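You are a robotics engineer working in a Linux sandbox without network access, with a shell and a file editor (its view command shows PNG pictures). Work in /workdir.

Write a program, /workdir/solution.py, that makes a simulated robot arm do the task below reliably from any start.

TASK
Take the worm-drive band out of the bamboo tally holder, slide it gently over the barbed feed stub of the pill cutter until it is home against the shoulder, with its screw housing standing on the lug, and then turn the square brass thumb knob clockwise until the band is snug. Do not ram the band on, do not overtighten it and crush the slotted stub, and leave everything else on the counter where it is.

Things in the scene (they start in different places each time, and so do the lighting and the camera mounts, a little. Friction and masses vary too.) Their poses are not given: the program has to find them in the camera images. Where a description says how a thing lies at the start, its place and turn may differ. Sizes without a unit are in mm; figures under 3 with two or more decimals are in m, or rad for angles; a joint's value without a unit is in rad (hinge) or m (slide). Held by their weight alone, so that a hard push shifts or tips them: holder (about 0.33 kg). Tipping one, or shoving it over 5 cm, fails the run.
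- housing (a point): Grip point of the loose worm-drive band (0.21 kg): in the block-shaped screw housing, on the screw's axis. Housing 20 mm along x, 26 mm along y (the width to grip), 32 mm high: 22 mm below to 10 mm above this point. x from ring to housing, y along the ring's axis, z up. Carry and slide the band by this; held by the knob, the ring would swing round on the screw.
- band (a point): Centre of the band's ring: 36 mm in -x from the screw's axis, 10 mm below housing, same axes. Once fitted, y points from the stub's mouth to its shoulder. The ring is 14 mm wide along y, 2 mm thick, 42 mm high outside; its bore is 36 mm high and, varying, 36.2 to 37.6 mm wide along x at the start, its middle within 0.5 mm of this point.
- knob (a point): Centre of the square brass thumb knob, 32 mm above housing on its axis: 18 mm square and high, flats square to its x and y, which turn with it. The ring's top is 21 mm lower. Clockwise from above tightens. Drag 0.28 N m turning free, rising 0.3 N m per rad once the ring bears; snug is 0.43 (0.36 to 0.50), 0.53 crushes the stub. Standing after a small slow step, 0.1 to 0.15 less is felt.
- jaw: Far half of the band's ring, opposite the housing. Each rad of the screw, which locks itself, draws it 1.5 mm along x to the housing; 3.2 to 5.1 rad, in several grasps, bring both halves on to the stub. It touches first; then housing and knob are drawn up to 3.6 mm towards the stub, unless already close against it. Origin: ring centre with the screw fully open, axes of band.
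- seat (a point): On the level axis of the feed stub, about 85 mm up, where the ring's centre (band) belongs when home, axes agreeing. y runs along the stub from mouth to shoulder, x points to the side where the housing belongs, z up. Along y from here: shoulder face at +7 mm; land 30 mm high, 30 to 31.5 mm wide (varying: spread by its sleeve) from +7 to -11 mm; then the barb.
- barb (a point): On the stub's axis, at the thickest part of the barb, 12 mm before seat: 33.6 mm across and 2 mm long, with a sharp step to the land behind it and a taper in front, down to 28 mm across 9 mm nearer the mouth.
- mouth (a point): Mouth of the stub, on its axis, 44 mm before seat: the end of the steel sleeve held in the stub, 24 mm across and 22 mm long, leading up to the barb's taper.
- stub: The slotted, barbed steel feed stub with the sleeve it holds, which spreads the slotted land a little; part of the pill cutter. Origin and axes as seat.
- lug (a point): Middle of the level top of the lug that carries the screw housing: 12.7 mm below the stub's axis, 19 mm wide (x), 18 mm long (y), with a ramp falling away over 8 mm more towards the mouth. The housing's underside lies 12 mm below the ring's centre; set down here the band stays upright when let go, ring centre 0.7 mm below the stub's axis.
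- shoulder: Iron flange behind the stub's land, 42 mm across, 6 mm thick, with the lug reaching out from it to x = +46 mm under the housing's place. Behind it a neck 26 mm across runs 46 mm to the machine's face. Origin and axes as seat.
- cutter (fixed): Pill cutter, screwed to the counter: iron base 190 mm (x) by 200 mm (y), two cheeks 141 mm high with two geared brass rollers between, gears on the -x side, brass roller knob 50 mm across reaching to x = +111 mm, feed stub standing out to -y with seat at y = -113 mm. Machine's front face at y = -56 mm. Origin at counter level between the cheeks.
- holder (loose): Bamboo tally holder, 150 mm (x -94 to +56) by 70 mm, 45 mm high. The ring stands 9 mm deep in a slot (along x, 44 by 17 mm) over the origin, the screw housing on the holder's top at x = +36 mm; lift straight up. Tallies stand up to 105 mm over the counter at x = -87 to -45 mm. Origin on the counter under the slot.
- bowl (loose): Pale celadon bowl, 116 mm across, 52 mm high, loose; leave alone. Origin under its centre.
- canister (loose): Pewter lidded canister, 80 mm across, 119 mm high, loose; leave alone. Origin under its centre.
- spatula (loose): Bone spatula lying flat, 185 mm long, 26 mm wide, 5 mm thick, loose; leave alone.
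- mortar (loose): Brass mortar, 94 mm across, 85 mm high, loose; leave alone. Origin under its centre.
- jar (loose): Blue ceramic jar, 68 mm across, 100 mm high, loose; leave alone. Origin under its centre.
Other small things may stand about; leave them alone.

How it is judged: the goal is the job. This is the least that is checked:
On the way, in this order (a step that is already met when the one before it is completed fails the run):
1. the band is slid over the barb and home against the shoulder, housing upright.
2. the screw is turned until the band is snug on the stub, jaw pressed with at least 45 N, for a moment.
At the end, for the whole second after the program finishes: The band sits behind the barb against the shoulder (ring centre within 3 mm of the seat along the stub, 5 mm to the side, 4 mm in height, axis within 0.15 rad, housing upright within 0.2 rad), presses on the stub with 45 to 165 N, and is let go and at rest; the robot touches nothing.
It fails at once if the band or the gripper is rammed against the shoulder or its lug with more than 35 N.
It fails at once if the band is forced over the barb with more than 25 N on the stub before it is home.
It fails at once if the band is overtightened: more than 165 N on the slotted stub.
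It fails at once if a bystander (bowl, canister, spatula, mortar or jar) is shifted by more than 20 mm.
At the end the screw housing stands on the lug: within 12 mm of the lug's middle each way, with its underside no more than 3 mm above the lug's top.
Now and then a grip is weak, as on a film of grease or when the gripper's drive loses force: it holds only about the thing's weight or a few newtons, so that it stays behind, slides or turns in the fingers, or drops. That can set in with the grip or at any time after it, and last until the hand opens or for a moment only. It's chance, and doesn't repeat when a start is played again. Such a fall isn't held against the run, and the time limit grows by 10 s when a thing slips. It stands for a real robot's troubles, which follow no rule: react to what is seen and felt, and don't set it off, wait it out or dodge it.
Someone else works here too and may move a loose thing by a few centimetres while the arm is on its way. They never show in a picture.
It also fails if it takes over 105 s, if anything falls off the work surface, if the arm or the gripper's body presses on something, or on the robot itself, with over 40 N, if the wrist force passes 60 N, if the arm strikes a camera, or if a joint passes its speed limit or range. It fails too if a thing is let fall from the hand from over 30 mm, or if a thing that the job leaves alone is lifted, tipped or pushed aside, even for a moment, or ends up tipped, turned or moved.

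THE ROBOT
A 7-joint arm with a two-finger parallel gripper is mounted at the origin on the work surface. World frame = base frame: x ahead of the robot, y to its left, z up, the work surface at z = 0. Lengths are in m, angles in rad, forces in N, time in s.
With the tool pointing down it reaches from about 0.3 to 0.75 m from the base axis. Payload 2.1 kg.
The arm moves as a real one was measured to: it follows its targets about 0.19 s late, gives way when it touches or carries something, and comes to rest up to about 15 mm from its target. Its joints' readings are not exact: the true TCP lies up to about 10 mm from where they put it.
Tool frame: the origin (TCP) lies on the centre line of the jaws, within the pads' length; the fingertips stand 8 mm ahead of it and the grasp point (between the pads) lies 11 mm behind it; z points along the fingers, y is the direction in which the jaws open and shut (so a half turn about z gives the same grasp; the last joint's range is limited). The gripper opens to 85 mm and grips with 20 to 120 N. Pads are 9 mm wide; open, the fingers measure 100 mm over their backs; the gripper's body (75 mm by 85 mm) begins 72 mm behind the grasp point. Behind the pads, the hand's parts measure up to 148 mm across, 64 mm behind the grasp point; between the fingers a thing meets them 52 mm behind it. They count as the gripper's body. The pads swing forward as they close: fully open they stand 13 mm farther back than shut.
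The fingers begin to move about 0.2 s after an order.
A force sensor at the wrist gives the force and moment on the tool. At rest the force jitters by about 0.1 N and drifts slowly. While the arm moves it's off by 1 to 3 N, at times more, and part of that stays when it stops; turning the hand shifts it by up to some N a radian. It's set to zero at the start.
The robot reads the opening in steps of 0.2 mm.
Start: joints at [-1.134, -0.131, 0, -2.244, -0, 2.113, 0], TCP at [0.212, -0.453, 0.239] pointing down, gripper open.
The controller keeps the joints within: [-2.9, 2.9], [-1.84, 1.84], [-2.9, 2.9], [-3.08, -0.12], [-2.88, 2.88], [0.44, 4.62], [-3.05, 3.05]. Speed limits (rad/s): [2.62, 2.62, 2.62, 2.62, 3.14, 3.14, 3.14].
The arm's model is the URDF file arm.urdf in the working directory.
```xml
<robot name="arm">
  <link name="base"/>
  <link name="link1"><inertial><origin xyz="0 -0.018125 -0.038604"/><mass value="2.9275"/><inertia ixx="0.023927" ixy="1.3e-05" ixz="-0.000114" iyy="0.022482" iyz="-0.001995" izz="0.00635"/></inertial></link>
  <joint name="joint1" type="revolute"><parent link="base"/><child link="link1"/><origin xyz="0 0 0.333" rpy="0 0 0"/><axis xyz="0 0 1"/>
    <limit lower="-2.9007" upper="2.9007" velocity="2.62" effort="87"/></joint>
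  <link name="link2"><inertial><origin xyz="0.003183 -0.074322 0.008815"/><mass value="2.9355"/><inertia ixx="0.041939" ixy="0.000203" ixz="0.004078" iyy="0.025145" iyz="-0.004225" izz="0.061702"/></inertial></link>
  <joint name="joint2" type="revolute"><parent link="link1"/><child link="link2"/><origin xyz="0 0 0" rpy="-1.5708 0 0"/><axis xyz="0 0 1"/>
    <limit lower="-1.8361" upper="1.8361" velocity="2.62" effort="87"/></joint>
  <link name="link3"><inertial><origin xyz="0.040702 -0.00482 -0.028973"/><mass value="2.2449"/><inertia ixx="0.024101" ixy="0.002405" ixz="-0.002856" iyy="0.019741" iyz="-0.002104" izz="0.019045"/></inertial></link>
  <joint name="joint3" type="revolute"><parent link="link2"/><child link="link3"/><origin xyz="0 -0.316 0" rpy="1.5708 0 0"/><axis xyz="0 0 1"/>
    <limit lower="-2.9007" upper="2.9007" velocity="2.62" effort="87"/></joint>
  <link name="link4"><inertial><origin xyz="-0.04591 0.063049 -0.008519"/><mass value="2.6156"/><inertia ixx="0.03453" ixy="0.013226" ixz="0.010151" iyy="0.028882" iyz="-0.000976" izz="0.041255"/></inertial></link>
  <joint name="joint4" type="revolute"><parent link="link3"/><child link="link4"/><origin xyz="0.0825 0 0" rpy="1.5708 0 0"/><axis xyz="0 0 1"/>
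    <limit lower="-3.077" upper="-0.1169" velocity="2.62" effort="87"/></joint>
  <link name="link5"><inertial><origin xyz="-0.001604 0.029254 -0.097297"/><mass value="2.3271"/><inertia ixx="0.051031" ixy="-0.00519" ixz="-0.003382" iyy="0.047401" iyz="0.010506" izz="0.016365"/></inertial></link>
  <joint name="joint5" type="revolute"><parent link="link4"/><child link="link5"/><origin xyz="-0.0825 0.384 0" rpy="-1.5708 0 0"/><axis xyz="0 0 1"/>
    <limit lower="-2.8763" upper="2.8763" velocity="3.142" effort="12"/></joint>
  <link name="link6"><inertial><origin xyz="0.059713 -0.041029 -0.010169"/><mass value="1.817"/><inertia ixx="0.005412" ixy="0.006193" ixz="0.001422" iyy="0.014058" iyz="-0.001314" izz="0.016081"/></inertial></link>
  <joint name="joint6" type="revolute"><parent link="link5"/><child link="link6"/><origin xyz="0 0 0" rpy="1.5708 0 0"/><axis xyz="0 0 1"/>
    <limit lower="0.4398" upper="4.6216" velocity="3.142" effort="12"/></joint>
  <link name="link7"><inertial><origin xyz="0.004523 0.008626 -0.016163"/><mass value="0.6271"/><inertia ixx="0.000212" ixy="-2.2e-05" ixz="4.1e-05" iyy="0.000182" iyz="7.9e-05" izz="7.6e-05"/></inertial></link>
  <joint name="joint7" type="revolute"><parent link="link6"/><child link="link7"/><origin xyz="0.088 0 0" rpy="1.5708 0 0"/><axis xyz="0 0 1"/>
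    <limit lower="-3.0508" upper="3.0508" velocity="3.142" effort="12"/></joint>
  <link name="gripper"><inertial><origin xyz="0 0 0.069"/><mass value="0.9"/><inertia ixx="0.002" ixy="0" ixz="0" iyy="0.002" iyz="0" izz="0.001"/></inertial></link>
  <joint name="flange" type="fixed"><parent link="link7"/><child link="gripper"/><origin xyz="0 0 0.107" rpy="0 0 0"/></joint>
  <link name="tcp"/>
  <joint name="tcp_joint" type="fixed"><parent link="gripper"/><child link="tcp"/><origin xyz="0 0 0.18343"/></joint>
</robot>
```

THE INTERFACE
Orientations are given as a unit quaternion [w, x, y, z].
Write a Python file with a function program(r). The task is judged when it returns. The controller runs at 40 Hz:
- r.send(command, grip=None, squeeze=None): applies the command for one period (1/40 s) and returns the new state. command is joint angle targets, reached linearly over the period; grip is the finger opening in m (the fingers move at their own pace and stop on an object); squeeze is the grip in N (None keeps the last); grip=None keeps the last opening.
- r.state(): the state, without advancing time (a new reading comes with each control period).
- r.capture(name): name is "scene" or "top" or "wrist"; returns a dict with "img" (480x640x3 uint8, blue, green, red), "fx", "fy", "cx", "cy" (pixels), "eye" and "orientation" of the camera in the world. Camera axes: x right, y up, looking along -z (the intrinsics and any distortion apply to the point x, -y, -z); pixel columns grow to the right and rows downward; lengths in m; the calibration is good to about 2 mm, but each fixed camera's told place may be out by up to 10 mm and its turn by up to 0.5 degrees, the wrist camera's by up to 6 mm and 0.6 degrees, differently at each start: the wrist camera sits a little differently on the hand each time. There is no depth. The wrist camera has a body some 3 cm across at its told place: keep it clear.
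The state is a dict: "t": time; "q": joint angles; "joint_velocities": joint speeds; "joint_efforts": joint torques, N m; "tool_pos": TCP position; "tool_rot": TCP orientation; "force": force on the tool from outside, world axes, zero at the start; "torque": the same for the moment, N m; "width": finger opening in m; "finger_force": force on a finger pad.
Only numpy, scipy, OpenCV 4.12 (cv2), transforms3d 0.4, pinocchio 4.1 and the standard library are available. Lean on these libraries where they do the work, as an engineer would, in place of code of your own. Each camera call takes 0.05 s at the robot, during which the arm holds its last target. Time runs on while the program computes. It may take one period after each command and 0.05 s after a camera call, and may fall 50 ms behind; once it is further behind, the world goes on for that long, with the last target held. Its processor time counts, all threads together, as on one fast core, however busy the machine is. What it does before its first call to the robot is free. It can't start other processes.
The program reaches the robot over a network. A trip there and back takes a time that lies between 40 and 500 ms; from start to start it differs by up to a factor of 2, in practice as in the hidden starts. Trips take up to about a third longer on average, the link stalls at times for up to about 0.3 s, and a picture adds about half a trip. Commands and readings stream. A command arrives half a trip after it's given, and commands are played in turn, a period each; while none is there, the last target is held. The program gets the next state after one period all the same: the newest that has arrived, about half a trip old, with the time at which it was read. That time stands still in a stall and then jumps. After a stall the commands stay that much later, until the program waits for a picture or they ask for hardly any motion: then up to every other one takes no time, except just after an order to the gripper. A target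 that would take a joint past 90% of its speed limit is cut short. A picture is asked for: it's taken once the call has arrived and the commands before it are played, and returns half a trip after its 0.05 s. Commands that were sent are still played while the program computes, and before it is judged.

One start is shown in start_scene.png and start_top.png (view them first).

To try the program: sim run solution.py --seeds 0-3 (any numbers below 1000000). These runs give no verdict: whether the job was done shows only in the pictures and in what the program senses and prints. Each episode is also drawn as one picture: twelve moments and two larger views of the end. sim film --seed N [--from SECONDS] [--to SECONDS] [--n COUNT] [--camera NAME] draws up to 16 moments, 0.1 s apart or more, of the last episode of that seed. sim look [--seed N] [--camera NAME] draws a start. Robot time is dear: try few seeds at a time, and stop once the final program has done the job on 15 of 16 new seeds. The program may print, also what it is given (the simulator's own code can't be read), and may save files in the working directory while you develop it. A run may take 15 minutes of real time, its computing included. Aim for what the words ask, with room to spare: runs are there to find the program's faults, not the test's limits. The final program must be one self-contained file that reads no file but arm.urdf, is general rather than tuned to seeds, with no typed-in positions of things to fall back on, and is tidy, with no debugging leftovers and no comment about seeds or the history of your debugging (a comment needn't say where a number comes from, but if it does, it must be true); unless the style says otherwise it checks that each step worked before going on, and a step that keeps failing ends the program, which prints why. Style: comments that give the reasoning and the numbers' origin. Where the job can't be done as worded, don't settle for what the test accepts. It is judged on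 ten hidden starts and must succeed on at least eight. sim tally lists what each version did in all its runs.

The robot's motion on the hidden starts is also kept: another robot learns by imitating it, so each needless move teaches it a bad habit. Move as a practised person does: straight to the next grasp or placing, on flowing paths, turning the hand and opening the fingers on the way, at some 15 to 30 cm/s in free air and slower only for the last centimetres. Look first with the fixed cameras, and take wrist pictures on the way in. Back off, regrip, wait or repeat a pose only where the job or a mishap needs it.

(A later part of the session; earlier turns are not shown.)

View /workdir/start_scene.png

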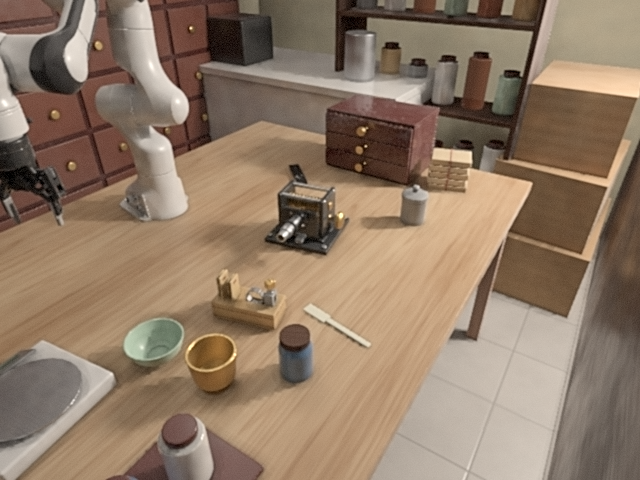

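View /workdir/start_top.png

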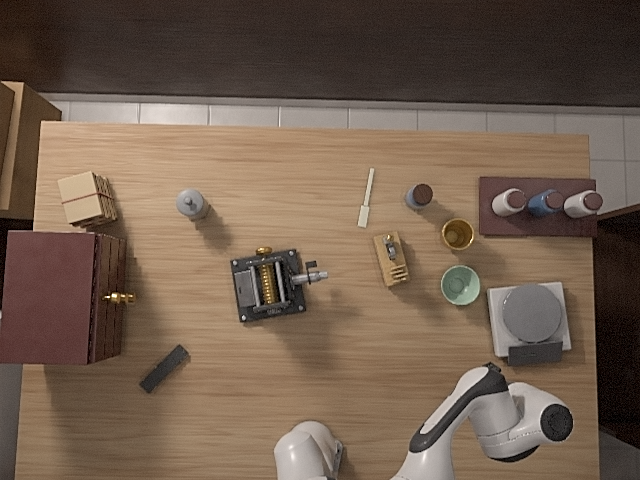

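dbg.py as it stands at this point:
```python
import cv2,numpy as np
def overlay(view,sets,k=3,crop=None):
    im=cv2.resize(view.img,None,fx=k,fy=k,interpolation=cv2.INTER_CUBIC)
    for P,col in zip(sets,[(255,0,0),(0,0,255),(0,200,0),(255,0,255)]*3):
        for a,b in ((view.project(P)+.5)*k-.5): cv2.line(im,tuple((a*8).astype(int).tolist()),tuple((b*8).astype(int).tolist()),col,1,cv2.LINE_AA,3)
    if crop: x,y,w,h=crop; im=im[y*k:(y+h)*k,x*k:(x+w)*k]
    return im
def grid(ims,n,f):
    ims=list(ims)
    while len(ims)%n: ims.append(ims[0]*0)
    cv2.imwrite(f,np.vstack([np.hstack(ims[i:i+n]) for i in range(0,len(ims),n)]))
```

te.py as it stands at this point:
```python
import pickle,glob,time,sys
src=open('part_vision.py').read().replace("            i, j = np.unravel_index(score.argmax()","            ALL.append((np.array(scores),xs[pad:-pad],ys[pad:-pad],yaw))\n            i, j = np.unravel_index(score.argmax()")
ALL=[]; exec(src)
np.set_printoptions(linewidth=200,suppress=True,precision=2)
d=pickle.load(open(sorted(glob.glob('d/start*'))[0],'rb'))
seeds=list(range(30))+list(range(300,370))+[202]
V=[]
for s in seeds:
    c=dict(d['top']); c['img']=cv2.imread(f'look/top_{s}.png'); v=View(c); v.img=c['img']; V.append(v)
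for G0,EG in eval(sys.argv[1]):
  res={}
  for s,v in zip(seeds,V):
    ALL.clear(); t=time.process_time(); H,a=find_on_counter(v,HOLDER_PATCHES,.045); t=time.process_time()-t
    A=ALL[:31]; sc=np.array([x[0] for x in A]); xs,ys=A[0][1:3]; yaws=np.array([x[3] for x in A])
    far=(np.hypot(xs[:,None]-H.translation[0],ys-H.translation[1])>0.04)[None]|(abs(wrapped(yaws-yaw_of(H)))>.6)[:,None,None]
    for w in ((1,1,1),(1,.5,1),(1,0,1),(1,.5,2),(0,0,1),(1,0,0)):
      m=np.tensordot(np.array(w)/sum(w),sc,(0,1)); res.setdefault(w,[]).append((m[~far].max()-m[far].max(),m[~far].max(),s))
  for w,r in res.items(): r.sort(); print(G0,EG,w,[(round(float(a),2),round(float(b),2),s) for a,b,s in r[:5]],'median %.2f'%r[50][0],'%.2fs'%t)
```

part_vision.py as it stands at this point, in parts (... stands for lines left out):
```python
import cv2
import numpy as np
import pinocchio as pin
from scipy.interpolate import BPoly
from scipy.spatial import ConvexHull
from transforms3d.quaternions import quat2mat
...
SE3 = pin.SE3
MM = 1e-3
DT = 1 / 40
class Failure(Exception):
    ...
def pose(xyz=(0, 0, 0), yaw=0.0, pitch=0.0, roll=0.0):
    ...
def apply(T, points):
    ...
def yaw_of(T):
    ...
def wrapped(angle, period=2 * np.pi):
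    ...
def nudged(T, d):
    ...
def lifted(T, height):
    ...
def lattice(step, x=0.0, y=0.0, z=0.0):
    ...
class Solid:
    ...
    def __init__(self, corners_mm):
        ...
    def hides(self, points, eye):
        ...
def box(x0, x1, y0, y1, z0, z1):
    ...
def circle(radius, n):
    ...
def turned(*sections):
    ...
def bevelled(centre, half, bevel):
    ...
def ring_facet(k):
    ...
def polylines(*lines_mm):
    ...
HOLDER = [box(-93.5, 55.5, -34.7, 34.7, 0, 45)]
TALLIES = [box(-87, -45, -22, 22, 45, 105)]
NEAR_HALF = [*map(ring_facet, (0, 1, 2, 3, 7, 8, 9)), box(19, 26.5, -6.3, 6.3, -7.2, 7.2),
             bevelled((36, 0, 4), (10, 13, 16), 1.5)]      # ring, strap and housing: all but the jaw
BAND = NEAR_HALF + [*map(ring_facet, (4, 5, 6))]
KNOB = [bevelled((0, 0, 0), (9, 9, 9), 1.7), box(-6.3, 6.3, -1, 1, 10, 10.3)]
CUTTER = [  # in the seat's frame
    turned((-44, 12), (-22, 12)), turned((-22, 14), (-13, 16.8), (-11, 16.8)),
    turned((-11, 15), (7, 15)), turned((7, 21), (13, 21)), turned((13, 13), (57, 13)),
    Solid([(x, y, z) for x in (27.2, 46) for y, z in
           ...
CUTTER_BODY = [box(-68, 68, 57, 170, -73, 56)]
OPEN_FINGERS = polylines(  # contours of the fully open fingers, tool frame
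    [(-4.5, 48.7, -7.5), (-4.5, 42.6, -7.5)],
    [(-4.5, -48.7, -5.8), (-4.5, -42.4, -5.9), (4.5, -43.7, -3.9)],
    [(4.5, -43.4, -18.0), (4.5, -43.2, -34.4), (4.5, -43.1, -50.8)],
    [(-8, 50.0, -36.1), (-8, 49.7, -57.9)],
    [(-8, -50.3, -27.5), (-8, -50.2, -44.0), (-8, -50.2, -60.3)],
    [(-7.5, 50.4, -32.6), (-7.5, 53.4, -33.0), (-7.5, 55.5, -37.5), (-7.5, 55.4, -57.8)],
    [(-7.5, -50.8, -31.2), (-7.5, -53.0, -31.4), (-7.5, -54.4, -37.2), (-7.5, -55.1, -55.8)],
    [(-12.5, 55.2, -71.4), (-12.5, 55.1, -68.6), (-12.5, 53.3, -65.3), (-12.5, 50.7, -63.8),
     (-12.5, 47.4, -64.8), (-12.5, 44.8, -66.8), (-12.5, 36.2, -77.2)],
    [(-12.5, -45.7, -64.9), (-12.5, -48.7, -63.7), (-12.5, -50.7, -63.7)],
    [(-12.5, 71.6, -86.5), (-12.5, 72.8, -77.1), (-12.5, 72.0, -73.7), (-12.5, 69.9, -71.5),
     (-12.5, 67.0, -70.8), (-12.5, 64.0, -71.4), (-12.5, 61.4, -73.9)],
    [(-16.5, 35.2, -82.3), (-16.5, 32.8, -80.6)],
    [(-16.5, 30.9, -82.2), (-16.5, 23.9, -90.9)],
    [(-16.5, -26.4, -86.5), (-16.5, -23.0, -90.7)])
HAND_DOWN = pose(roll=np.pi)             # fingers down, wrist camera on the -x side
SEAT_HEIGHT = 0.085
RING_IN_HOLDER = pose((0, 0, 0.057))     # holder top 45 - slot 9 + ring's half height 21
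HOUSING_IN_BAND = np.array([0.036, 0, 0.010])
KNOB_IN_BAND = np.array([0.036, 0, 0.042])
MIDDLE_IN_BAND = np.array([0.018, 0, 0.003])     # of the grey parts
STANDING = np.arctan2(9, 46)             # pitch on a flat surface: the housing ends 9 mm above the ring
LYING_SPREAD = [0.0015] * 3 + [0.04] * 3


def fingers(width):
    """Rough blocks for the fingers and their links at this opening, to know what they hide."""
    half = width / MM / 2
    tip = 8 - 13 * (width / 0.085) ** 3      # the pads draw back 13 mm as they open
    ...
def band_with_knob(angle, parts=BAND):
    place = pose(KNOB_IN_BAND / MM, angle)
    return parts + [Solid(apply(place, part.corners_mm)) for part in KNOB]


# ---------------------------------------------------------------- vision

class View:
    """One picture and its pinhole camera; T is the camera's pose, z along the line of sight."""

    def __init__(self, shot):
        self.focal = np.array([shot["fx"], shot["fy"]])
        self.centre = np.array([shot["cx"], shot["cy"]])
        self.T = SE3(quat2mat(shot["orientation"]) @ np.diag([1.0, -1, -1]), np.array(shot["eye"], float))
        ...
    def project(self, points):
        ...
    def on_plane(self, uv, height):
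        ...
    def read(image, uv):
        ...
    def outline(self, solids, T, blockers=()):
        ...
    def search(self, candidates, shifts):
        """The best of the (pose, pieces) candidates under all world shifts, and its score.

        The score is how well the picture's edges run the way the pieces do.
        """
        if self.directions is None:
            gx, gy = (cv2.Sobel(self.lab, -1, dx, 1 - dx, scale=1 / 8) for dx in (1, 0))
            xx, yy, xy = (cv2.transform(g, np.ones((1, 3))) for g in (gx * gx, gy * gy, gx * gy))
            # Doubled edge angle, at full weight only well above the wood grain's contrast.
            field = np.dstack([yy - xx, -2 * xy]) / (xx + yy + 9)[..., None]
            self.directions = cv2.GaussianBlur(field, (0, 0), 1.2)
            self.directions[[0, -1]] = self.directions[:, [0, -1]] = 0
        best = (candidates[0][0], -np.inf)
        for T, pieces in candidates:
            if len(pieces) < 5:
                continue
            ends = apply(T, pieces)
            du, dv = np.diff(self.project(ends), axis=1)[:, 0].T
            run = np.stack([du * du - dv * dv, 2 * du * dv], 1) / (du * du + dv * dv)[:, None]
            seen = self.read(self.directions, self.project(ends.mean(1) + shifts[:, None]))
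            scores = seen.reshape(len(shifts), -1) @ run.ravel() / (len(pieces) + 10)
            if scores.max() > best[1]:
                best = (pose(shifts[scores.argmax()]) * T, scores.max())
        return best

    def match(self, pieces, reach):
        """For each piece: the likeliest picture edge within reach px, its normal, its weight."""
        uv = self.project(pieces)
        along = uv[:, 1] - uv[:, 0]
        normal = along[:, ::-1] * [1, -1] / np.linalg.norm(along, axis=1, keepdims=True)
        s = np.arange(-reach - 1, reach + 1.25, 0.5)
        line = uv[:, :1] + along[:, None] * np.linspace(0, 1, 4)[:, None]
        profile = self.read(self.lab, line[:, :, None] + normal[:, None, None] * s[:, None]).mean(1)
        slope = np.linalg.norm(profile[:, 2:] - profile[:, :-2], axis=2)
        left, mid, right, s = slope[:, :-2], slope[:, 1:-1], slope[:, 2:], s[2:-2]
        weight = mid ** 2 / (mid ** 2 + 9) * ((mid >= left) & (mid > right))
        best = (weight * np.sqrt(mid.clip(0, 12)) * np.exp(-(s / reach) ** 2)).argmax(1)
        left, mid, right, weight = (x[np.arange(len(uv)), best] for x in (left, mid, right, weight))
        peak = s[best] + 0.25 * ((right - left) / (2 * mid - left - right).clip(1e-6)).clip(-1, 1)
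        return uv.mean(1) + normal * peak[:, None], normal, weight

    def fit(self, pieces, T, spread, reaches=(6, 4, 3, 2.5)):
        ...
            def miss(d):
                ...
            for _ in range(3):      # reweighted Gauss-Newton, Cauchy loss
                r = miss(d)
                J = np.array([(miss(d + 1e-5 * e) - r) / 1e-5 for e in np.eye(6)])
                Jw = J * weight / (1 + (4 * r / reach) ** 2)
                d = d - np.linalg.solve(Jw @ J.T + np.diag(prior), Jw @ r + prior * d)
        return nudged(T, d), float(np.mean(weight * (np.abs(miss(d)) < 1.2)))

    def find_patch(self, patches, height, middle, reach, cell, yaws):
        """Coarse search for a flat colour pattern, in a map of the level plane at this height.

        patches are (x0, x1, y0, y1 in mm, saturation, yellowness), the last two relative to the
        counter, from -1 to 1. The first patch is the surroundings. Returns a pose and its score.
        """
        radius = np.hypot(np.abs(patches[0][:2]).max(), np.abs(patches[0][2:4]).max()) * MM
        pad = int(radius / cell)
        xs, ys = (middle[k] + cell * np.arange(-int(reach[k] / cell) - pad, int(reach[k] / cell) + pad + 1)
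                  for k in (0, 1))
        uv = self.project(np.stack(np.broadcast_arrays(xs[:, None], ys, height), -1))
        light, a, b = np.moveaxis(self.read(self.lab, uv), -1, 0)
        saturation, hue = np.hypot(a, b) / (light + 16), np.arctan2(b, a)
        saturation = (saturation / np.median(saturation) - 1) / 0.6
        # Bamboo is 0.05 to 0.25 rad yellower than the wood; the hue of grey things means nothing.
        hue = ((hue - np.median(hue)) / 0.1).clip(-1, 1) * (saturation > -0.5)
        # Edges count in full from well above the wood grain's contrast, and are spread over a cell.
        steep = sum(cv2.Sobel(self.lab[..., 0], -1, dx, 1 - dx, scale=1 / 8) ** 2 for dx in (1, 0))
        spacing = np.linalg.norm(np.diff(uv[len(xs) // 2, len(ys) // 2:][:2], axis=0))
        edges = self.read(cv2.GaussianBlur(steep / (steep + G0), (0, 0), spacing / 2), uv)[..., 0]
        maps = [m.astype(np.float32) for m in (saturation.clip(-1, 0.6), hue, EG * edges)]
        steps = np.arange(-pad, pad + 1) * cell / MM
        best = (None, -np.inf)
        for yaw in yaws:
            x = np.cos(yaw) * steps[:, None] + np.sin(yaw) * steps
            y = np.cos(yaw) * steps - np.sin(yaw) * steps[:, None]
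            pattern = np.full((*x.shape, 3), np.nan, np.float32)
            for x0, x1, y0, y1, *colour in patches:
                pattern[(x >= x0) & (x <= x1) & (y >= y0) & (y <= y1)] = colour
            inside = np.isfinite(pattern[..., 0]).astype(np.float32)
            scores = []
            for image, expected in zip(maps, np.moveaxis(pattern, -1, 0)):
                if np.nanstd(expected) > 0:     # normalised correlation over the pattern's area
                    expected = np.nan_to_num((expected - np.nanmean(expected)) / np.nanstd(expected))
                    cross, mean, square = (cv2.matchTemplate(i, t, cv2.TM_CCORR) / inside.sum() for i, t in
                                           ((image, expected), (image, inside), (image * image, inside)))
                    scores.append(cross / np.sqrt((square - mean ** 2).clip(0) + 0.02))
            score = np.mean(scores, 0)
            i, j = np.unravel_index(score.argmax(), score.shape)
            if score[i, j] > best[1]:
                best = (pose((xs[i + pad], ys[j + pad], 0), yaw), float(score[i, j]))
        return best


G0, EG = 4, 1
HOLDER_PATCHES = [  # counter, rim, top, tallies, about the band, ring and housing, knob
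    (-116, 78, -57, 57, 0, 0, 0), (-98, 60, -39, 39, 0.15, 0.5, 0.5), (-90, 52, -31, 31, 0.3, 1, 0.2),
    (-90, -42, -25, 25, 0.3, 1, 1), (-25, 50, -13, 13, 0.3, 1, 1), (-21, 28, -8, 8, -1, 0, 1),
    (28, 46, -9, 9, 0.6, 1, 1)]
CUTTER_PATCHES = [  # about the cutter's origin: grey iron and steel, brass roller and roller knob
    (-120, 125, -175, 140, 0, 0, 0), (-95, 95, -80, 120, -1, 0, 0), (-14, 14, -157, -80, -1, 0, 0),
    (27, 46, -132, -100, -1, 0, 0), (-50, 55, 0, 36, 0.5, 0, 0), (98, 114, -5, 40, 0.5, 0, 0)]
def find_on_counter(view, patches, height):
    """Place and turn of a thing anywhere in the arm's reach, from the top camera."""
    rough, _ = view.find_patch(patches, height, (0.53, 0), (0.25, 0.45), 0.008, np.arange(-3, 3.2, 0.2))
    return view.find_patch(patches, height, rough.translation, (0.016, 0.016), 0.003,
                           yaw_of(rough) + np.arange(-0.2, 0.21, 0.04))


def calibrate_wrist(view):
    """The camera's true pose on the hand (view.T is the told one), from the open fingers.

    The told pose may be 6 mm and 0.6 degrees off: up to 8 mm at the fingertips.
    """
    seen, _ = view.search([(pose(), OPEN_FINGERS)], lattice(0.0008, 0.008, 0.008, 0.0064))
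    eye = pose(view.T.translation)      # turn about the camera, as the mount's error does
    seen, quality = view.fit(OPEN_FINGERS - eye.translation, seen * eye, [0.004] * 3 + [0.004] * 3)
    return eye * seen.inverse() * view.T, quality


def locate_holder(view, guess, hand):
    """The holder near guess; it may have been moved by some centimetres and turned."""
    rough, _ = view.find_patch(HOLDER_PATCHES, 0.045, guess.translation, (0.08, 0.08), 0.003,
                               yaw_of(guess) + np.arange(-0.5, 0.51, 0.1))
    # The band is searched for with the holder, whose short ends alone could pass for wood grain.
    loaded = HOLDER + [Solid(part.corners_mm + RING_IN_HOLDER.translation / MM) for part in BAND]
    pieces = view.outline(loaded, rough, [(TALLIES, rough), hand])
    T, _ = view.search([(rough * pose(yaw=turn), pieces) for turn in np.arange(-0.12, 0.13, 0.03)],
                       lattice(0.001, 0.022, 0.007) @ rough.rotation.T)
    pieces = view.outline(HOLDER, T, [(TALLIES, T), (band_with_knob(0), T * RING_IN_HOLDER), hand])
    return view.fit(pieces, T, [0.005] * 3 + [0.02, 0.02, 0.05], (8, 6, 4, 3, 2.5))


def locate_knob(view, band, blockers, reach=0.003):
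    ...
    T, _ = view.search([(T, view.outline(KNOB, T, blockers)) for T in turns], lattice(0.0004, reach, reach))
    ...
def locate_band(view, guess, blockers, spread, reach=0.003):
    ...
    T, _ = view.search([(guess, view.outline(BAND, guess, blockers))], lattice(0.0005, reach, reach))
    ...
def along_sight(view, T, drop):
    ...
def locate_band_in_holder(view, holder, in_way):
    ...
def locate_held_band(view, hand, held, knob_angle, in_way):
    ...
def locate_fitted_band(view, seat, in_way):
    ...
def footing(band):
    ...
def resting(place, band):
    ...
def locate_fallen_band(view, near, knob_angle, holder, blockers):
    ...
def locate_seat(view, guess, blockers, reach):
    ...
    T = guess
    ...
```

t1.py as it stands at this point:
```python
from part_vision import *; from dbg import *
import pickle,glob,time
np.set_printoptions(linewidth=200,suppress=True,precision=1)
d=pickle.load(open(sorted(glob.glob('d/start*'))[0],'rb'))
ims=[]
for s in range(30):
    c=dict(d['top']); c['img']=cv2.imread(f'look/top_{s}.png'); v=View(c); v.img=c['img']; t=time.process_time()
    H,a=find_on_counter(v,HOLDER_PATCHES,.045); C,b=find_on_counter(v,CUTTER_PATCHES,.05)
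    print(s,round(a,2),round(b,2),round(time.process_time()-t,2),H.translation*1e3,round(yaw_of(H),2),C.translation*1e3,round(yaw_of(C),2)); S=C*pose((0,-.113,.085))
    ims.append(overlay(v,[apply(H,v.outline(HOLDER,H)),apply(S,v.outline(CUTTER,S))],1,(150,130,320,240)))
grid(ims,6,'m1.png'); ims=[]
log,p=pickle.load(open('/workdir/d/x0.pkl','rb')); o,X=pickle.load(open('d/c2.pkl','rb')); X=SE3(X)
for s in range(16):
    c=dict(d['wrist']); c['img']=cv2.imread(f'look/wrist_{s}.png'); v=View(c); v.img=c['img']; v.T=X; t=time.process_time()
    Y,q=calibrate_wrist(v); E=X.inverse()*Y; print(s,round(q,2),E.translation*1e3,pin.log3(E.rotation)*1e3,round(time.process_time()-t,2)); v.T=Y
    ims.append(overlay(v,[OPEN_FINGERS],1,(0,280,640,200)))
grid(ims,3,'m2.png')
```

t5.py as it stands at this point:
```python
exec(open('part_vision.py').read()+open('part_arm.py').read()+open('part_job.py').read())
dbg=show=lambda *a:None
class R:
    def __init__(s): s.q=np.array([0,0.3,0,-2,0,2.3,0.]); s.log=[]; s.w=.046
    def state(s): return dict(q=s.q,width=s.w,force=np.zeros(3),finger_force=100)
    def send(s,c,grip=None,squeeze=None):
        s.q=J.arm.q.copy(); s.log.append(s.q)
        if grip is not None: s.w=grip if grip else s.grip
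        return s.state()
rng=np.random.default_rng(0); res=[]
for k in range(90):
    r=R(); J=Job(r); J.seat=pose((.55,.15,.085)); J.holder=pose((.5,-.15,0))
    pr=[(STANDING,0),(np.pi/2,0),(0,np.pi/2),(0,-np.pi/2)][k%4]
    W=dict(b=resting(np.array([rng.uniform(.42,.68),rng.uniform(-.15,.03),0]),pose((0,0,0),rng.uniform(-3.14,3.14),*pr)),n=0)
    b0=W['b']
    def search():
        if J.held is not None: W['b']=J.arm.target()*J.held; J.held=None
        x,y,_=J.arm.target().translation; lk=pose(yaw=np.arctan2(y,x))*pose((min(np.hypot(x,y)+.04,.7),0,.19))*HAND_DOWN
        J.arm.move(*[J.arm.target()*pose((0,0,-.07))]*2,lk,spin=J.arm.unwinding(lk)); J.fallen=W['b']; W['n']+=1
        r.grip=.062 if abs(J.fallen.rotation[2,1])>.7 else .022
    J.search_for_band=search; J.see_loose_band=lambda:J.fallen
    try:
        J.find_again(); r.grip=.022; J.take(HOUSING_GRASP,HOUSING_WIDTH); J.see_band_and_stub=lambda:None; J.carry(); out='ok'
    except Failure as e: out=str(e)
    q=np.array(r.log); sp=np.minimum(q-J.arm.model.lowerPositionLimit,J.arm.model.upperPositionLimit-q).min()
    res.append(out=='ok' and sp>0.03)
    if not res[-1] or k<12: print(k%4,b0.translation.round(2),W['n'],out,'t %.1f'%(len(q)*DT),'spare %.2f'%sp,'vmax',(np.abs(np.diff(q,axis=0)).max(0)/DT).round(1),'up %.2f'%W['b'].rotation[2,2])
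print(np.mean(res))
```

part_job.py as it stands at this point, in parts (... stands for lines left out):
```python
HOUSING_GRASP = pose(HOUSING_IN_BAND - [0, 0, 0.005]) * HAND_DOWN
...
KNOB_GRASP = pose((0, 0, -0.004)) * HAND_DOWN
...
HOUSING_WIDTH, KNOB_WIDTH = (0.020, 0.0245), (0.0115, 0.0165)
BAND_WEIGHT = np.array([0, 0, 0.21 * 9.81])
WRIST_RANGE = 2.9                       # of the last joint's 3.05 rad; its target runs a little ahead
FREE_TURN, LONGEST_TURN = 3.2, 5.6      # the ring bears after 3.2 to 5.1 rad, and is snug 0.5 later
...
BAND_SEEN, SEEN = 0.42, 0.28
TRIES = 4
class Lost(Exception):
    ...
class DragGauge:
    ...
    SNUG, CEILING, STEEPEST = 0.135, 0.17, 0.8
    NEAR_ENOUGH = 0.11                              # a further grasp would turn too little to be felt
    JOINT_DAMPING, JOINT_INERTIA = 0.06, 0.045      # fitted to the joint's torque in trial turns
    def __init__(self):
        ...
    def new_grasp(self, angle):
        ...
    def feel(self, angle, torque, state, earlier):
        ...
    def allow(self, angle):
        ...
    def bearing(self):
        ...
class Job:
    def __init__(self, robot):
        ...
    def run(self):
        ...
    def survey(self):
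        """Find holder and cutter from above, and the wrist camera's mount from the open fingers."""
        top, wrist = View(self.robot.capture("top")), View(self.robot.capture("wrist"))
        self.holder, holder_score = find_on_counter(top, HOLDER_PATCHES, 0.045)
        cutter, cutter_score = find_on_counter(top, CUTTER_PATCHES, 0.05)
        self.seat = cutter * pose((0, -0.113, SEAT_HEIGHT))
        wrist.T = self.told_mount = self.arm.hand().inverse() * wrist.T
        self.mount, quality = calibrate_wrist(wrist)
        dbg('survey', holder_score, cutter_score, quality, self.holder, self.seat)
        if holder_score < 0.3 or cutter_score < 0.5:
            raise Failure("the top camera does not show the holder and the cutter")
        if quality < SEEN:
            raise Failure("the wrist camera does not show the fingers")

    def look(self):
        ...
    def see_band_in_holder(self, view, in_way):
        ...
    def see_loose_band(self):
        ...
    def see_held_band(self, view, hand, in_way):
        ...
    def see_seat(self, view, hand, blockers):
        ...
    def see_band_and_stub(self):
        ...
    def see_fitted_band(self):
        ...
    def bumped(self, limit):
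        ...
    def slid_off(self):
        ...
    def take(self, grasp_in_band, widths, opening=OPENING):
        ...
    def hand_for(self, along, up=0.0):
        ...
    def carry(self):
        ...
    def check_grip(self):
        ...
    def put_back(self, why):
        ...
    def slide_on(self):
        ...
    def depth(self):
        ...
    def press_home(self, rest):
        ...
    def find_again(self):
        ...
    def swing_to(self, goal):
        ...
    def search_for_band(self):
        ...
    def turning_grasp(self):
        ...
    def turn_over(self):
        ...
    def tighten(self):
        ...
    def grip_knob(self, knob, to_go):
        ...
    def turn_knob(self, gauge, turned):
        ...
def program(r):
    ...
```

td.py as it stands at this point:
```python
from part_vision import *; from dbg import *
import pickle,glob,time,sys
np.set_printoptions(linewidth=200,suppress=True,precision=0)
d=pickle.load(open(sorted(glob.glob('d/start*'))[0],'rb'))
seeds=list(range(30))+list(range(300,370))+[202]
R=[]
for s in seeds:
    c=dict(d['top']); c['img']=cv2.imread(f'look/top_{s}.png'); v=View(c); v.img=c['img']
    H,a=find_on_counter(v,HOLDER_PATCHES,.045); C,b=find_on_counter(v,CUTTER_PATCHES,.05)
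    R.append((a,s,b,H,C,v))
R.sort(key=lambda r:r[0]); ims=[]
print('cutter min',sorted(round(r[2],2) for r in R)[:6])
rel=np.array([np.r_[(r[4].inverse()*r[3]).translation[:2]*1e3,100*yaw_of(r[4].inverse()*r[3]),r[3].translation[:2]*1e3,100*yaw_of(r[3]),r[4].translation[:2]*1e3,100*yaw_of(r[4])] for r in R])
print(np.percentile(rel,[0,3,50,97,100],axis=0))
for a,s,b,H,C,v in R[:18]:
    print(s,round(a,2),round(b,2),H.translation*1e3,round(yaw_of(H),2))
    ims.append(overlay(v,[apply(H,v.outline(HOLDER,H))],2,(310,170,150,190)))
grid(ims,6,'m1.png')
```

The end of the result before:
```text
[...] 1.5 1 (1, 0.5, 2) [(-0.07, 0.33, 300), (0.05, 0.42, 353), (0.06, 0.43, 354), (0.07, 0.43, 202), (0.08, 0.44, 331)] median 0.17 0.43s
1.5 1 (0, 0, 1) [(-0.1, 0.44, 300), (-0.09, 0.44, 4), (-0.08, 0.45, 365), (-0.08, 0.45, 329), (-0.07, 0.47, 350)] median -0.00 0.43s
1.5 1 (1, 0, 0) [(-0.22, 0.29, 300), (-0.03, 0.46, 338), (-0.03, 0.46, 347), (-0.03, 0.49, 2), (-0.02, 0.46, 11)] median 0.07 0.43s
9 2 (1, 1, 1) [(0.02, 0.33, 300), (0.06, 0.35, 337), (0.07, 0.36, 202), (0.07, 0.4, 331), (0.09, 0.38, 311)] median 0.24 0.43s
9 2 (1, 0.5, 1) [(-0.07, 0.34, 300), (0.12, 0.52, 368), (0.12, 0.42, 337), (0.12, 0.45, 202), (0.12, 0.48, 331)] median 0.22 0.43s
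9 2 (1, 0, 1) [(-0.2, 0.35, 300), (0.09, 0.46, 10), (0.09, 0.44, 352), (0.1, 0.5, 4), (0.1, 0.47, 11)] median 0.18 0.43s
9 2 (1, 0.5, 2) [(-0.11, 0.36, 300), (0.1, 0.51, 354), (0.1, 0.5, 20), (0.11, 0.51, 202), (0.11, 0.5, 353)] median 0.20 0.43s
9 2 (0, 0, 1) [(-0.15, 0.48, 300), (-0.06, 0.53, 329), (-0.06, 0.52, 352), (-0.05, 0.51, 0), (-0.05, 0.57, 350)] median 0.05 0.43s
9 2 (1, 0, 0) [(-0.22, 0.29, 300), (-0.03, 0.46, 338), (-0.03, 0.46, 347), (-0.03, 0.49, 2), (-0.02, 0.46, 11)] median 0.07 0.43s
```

```bash
cd /workdir && cat > tf.py <<'EOF'
import pickle,glob,time,sys
src=open('part_vision.py').read().replace("            i, j = np.unravel_index(score.argmax()","            ALL.append((np.array(scores),xs[pad:-pad],ys[pad:-pad],yaw))\n            i, j = np.unravel_index(score.argmax()")
ALL=[]; exec(src); from dbg import overlay,grid
np.set_printoptions(linewidth=200,suppress=True,precision=2)
d=pickle.load(open(sorted(glob.glob('d/start*'))[0],'rb'))
seeds=list(range(30))+list(range(300,370))+[202]
G0,EG=9,2
loaded = HOLDER + [Solid(part.corners_mm + RING_IN_HOLDER.translation / MM) for part in BAND]
out=[]
for s in seeds:
    c=dict(d['top']); c['img']=cv2.imread(f'look/top_{s}.png'); v=View(c); v.img=c['img']
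    ALL.clear(); v.find_patch(HOLDER_PATCHES,.045,(0.53, 0), (0.25, 0.45), 0.008, np.arange(-3, 3.2, 0.2))
    sc=np.array([x[0] for x in ALL]); xs,ys=ALL[0][1:3]; yaws=np.array([x[3] for x in ALL])
    m=sc.mean(1); C=[]; t=time.process_time()
    for k in range(6):
        a,i,j=np.unravel_index(m.argmax(),m.shape); T=pose((xs[i],ys[j],0),yaws[a]); p=m.max()
        m[(np.hypot(xs[:,None]-xs[i],ys-ys[j])<0.04)[None]&(abs(wrapped(yaws-yaws[a]))<.6)[:,None,None]]=-9
        T2,p2=v.find_patch(HOLDER_PATCHES,.045,T.translation,(0.016,0.016),0.003,yaws[a]+np.arange(-0.2, 0.21, 0.04))
        pieces=v.outline(HOLDER,T2); T3,e=v.search([(T2*pose(yaw=u),pieces) for u in (-.08,-.04,0,.04,.08)],lattice(.002,.008,.008))
        pieces=v.outline(loaded,T2); T4,e2=v.search([(T2*pose(yaw=u),pieces) for u in (-.08,-.04,0,.04,.08)],lattice(.002,.008,.008))
        C.append((p,p2,e,e2,*T2.translation[:2],yaw_of(T2)))
    out.append((s,np.array(C),sc))
pickle.dump([o[:2] for o in out],open('d/cands.pkl','wb'))
for w in ((1,0,0,0),(0,1,0,0),(0,0,1,0),(0,0,0,1),(0,1,1,0),(0,1,0,1),(0,1,2,0),(0,1,0,2)):
    r=[]
    for s,C,_ in out:
        m=C[:,:4]@w; k=m.argmax(); far=np.hypot(*(C[:,4:6]-C[k,4:6]).T)>0.04; far|=abs(wrapped(C[:,6]-C[k,6]))>.6
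        r.append((round(float(m[k]-m[far].max()),2),round(float(m[k]),2),s,int(k)))
    r.sort(); print(w,r[:5],r[50])
print([o[1] for o in out if o[0] in (300,337)])
EOF
python3 tf.py
```

```text
(1, 0, 0, 0) [(0.02, 0.33, 300, 0), (0.06, 0.35, 337, 0), (0.07, 0.36, 202, 0), (0.07, 0.4, 331, 0), (0.09, 0.38, 311, 0)] (0.24, 0.58, 9, 0)
(0, 1, 0, 0) [(0.01, 0.29, 300, 0), (0.01, 0.31, 337, 0), (0.06, 0.35, 202, 0), (0.06, 0.4, 331, 0), (0.07, 0.36, 311, 0)] (0.23, 0.64, 303, 0)
(0, 0, 1, 0) [(0.0, 0.17, 339, 3), (0.0, 0.18, 338, 5), (0.0, 0.18, 355, 0), (0.0, 0.21, 10, 0), (0.0, 0.21, 22, 0)] (0.0, 0.27, 343, 2)
(0, 0, 0, 1) [(0.0, 0.23, 29, 0), (0.0, 0.24, 13, 4), (0.0, 0.24, 332, 2), (0.0, 0.26, 0, 4), (0.0, 0.27, 17, 0)] (0.03, 0.23, 318, 1)
(0, 1, 1, 0) [(0.04, 0.57, 311, 0), (0.14, 0.51, 337, 0), (0.14, 0.64, 331, 0), (0.18, 0.83, 305, 0), (0.19, 0.48, 300, 1)] (0.25, 0.84, 301, 0)
(0, 1, 0, 1) [(0.11, 0.6, 331, 0), (0.13, 0.76, 16, 0), (0.14, 0.5, 337, 0), (0.15, 0.71, 1, 0), (0.16, 0.49, 300, 1)] (0.23, 0.88, 362, 0)
(0, 1, 2, 0) [(0.03, 0.81, 311, 4), (0.06, 1.08, 305, 0), (0.16, 1.22, 347, 0), (0.18, 0.98, 26, 0), (0.2, 0.7, 337, 0)] (0.25, 1.27, 27, 0)
(0, 1, 0, 2) [(0.04, 0.96, 16, 0), (0.06, 0.87, 1, 0), (0.09, 1.04, 356, 0), (0.11, 1.01, 341, 0), (0.11, 1.06, 335, 0)] (0.24, 0.97, 363, 0)
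[array([[ 0.33,  0.29,  0.  ,  0.04,  0.66, -0.16, -2.92],
       [ 0.31,  0.29,  0.2 ,  0.2 ,  0.41, -0.22,  0.08],
       [ 0.28,  0.27, -0.04, -0.05,  0.78, -0.15,  3.12],
       [ 0.27,  0.26, -0.01, -0.07,  0.69, -0.16,  0.12],
       [ 0.26,  0.24, -0.01, -0.08,  0.78, -0.15,  0.12],
       [ 0.24,  0.2 ,  0.06,  0.04,  0.55,  0.06, -0.12]]), array([[ 0.35,  0.31,  0.19,  0.19,  0.61, -0.17,  0.08],
       [ 0.29,  0.3 , -0.02, -0.1 ,  0.78, -0.06, -3.  ],
       [ 0.26,  0.24, -0.  ,  0.04,  0.71, -0.07, -3.04],
       [ 0.26,  0.26,  0.09, -0.03,  0.53, -0.44, -2.76],
       [ 0.25,  0.24,  0.13,  0.13,  0.61, -0.17, -3.04],
       [ 0.25,  0.24, -0.02, -0.01,  0.72, -0.07,  0.  ]])]
```

```bash
cd /workdir && python3 - <<'EOF'
s=open('part_vision.py').read()
a=s.index("    def find_patch("); b=s.index("def calibrate_wrist(")
s=s[:a]+'''    def surface_maps(self, uv):
        """Saturation, yellowness and edginess on a grid of pixels; the colours are relative to the counter."""
        light, a, b = np.moveaxis(self.read(self.lab, uv), -1, 0)
        saturation, hue = np.hypot(a, b) / (light + 16), np.arctan2(b, a)
        saturation = (saturation / np.median(saturation) - 1) / 0.6
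        # Bamboo is up to 0.25 rad yellower than the wood; the hue of grey things means nothing.
        hue = ((hue - np.median(hue)) / 0.1).clip(-1, 1) * (saturation > -0.5)
        steep = sum(cv2.Sobel(self.lab[..., 0], -1, dx, 1 - dx, scale=1 / 8) ** 2 for dx in (1, 0))
        spacing = np.median(np.linalg.norm(np.diff(uv, axis=0), axis=2))
        edges = self.read(cv2.GaussianBlur(2 * steep / (steep + GRAIN ** 2), (0, 0), spacing / 2), uv)[..., 0]
        return [m.astype(np.float32) for m in (saturation.clip(-1, 0.6), hue, edges)]

    def find_patch(self, patches, height, middle, reach, cell, yaws, count=1):
        """Coarse search for a flat pattern, in a map of the level plane at this height.

        patches are (x0, x1, y0, y1 in mm, and a value for each of the surface maps), painted in
        turn; the first is the surroundings. Returns the count best distinct (pose, score) pairs.
        """
        radius = np.hypot(np.abs(patches[0][:2]).max(), np.abs(patches[0][2:4]).max()) * MM
        pad = int(radius / cell)
        xs, ys = (middle[k] + cell * np.arange(-int(reach[k] / cell) - pad, int(reach[k] / cell) + pad + 1)
                  for k in (0, 1))
        maps = self.surface_maps(self.project(np.stack(np.broadcast_arrays(xs[:, None], ys, height), -1)))
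        steps = np.arange(-pad, pad + 1) * cell / MM
        scores = []
        for yaw in yaws:
            x = np.cos(yaw) * steps[:, None] + np.sin(yaw) * steps
            y = np.cos(yaw) * steps - np.sin(yaw) * steps[:, None]
            pattern = np.full((*x.shape, 3), np.nan, np.float32)
            for x0, x1, y0, y1, *values in patches:
                pattern[(x >= x0) & (x <= x1) & (y >= y0) & (y <= y1)] = values
            scores.append(np.mean([correlation(image, expected) for image, expected in
                                   zip(maps, np.moveaxis(pattern, -1, 0)) if np.nanstd(expected) > 0], 0))
        scores, found = np.array(scores), []
        yaw, x, y = np.meshgrid(yaws, xs[pad:-pad], ys[pad:-pad], indexing="ij")
        for _ in range(count):
            k = np.unravel_index(scores.argmax(), scores.shape)
            found.append((pose((x[k], y[k], 0), yaw[k]), float(scores[k])))
            scores[(np.hypot(x - x[k], y - y[k]) < 5 * cell) & (np.abs(wrapped(yaw - yaw[k])) < 0.6)] = -1
        return found


def correlation(image, pattern):
    """Normalised correlation at every shift, over the part of the pattern that is not NaN."""
    inside = np.isfinite(pattern).astype(np.float32)
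    pattern = np.nan_to_num((pattern - np.nanmean(pattern)) / np.nanstd(pattern))
    cross, mean, square = (cv2.matchTemplate(i, t, cv2.TM_CCORR) / inside.sum()
                           for i, t in ((image, pattern), (image, inside), (image * image, inside)))
    return cross / np.sqrt((square - mean ** 2).clip(0) + 0.02)


HOLDER_PATCHES = [  # counter, rim, top, tallies, about the band, grey ring, brass knob
    (-116, 78, -57, 57, 0, 0, 0), (-98, 60, -39, 39, 0.15, 0.5, 0.5), (-90, 52, -31, 31, 0.3, 1, 0.2),
    (-90, -42, -25, 25, 0.3, 1, 1), (-25, 50, -13, 13, 0.3, 1, 1), (-21, 28, -8, 8, -1, 0, 1),
    (28, 46, -9, 9, 0.6, 1, 1)]
CUTTER_PATCHES = [  # about the cutter's origin: counter, grey base, stub and lug, brass roller and roller knob
    (-120, 125, -175, 140, 0, 0, 0), (-95, 95, -80, 120, -1, 0, 0), (-14, 14, -157, -80, -1, 0, 0),
    (27, 46, -132, -100, -1, 0, 0), (-50, 55, 0, 36, 0.5, 0, 0), (98, 114, -5, 40, 0.5, 0, 0)]
# All that the arm reaches, at any turn: middle, reach, cell and yaws for a search from the top camera.
EVERYWHERE = (0.53, 0), (0.25, 0.45), 0.008, np.arange(-3, 3.2, 0.2)


def spot_cutter(view):
    """The cutter's place and turn from the top camera, and how like it the picture is there."""
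    (rough, _), = view.find_patch(CUTTER_PATCHES, 0.05, *EVERYWHERE)
    return view.find_patch(CUTTER_PATCHES, 0.05, rough.translation, (0.016, 0.016), 0.003,
                           yaw_of(rough) + np.arange(-0.2, 0.21, 0.04))[0]


def spot_holder(view, middle, reach, cell, yaws, blockers=()):
    """The holder's place and turn, and its score.

    In some lights bamboo and counter have one colour, so the outline decides among the likeliest places.
    """
    found = []
    for rough, likeness in view.find_patch(HOLDER_PATCHES, 0.045, middle, reach, cell, yaws, count=4):
        # The band is searched for with the holder, whose short ends alone could pass for wood grain.
        pieces = view.outline(LOADED_HOLDER, rough, [(TALLIES, rough), *blockers])
        T, score = view.search([(rough * pose(yaw=turn), pieces) for turn in np.arange(-0.12, 0.13, 0.03)],
                               lattice(cell / 3, 0.022, 0.007) @ rough.rotation.T)
        found.append((T, likeness + score))
    return max(found, key=lambda pair: pair[1])


'''+s[b:]
a=s.index("    rough, _ = view.find_patch(HOLDER_PATCHES, 0.045, guess"); b=s.index("    pieces = view.outline(HOLDER, T, [(TALLIES")
s=s[:a]+'''    T, _ = spot_holder(view, guess.translation, (0.08, 0.08), 0.003, yaw_of(guess) + np.arange(-0.5, 0.51, 0.1), [hand])
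'''+s[b:]
s=s.replace('''LYING_SPREAD =''','''LOADED_HOLDER = HOLDER + [Solid(part.corners_mm + RING_IN_HOLDER.translation / MM) for part in BAND]
LYING_SPREAD =''')
s=s.replace('''class View:''','''GRAIN = 3       # contrast (Lab units per px) at which an edge counts half; wood grain stays below it


class View:''').replace("(xx + yy + 9)","(xx + yy + GRAIN ** 2)").replace("(mid ** 2 + 9)","(mid ** 2 + GRAIN ** 2)").replace("# Doubled edge angle, at full weight only well above the wood grain's contrast.","# The edge's angle is doubled, so that light-to-dark and dark-to-light count alike.")
open('part_vision.py','w').write(s)
s=open('part_job.py').read()
s=s.replace("find_on_counter(top, HOLDER_PATCHES, 0.045)","spot_holder(top, *EVERYWHERE)").replace("find_on_counter(top, CUTTER_PATCHES, 0.05)","spot_cutter(top)")
open('part_job.py','w').write(s)
EOF
for s in $(seq 370 429); do p=$(sim look --seed $s --camera top | awk '{print $2}'); cp $p look/top_$s.png; done
cat > td.py <<'EOF'
import pickle,glob,time,sys
exec(open('part_vision.py').read().replace("    return max(found, key=lambda pair","    ALL[:]=found\n    return max(found, key=lambda pair")); ALL=[]
from dbg import overlay,grid
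np.set_printoptions(linewidth=200,suppress=True,precision=0)
d=pickle.load(open(sorted(glob.glob('d/start*'))[0],'rb'))
seeds=list(range(30))+list(range(300,430))+[202]
R=[]
for s in seeds:
    c=dict(d['top']); c['img']=cv2.imread(f'look/top_{s}.png'); v=View(c); v.img=c['img']; t=time.process_time()
    H,a=spot_holder(v,*EVERYWHERE); t=time.process_time()-t; C,b=spot_cutter(v)
    o=max([sc for T,sc in ALL if np.linalg.norm(T.translation-H.translation)>.03 or abs(wrapped(yaw_of(T)-yaw_of(H)))>.5],default=0)
    R.append((a-o,a,s,b,H,C,v))
R.sort(key=lambda r:r[0]); ims=[]
print(t,'cutter min',sorted(round(r[3],2) for r in R)[:6],'holder min',sorted(round(float(r[1]),2) for r in R)[:6])
rel=np.array([np.r_[r[4].translation[:2]*1e3,100*yaw_of(r[4]),r[5].translation[:2]*1e3,100*yaw_of(r[5])] for r in R])
print(np.percentile(rel,[0,3,50,97,100],axis=0))
for m,a,s,b,H,C,v in R[:18]:
    print(s,round(m,2),round(a,2),H.translation*1e3,round(yaw_of(H),2))
    ims.append(overlay(v,[apply(H,v.outline(HOLDER,H))],2,(310,170,150,190)))
grid(ims,6,'m1.png')
EOF
python3 td.py
```

View /workdir/m1.png

```text
0.12052439700000406 cutter min [0.71, 0.73, 0.75, 0.76, 0.76, 0.76] holder min [0.51, 0.53, 0.56, 0.57, 0.59, 0.62]
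[[ 334. -358.  -80.  407.   56.  -28.]
 [ 372. -313.  -66.  429.   66.  -24.]
 [ 471. -198.    0.  584.  192.    0.]
 [ 611.  -48.   63.  674.  328.   24.]
 [ 658.  -21.   69.  693.  344.  308.]]
331 0.13 0.59 [ 477. -272.    0.] 0.0
300 0.13 0.51 [ 412. -218.    0.] 0.08
1 0.14 0.71 [ 488. -193.    0.] 0.52
353 0.15 0.66 [ 506. -231.    0.] -0.46
16 0.15 0.76 [ 567. -227.    0.] 0.0
356 0.16 0.84 [ 424. -237.    0.] -0.08
341 0.16 0.82 [ 640. -122.    0.] 0.2
368 0.17 0.75 [ 471. -118.    0.] 0.31
387 0.17 0.82 [ 440. -170.    0.] -0.17
313 0.17 0.64 [ 559. -252.    0.] 0.54
376 0.17 0.67 [ 456. -138.    0.] 0.08
202 0.17 0.56 [ 395. -218.    0.] -0.57
389 0.18 0.72 [ 562. -180.    0.] 0.68
309 0.18 0.86 [485. -21.   0.] 0.0
390 0.18 0.71 [ 421. -193.    0.] -0.14
379 0.18 0.82 [ 460. -264.    0.] 0.31
302 0.18 0.88 [ 416. -158.    0.] -0.72
12 0.19 0.92 [ 509. -108.    0.] -0.14
```

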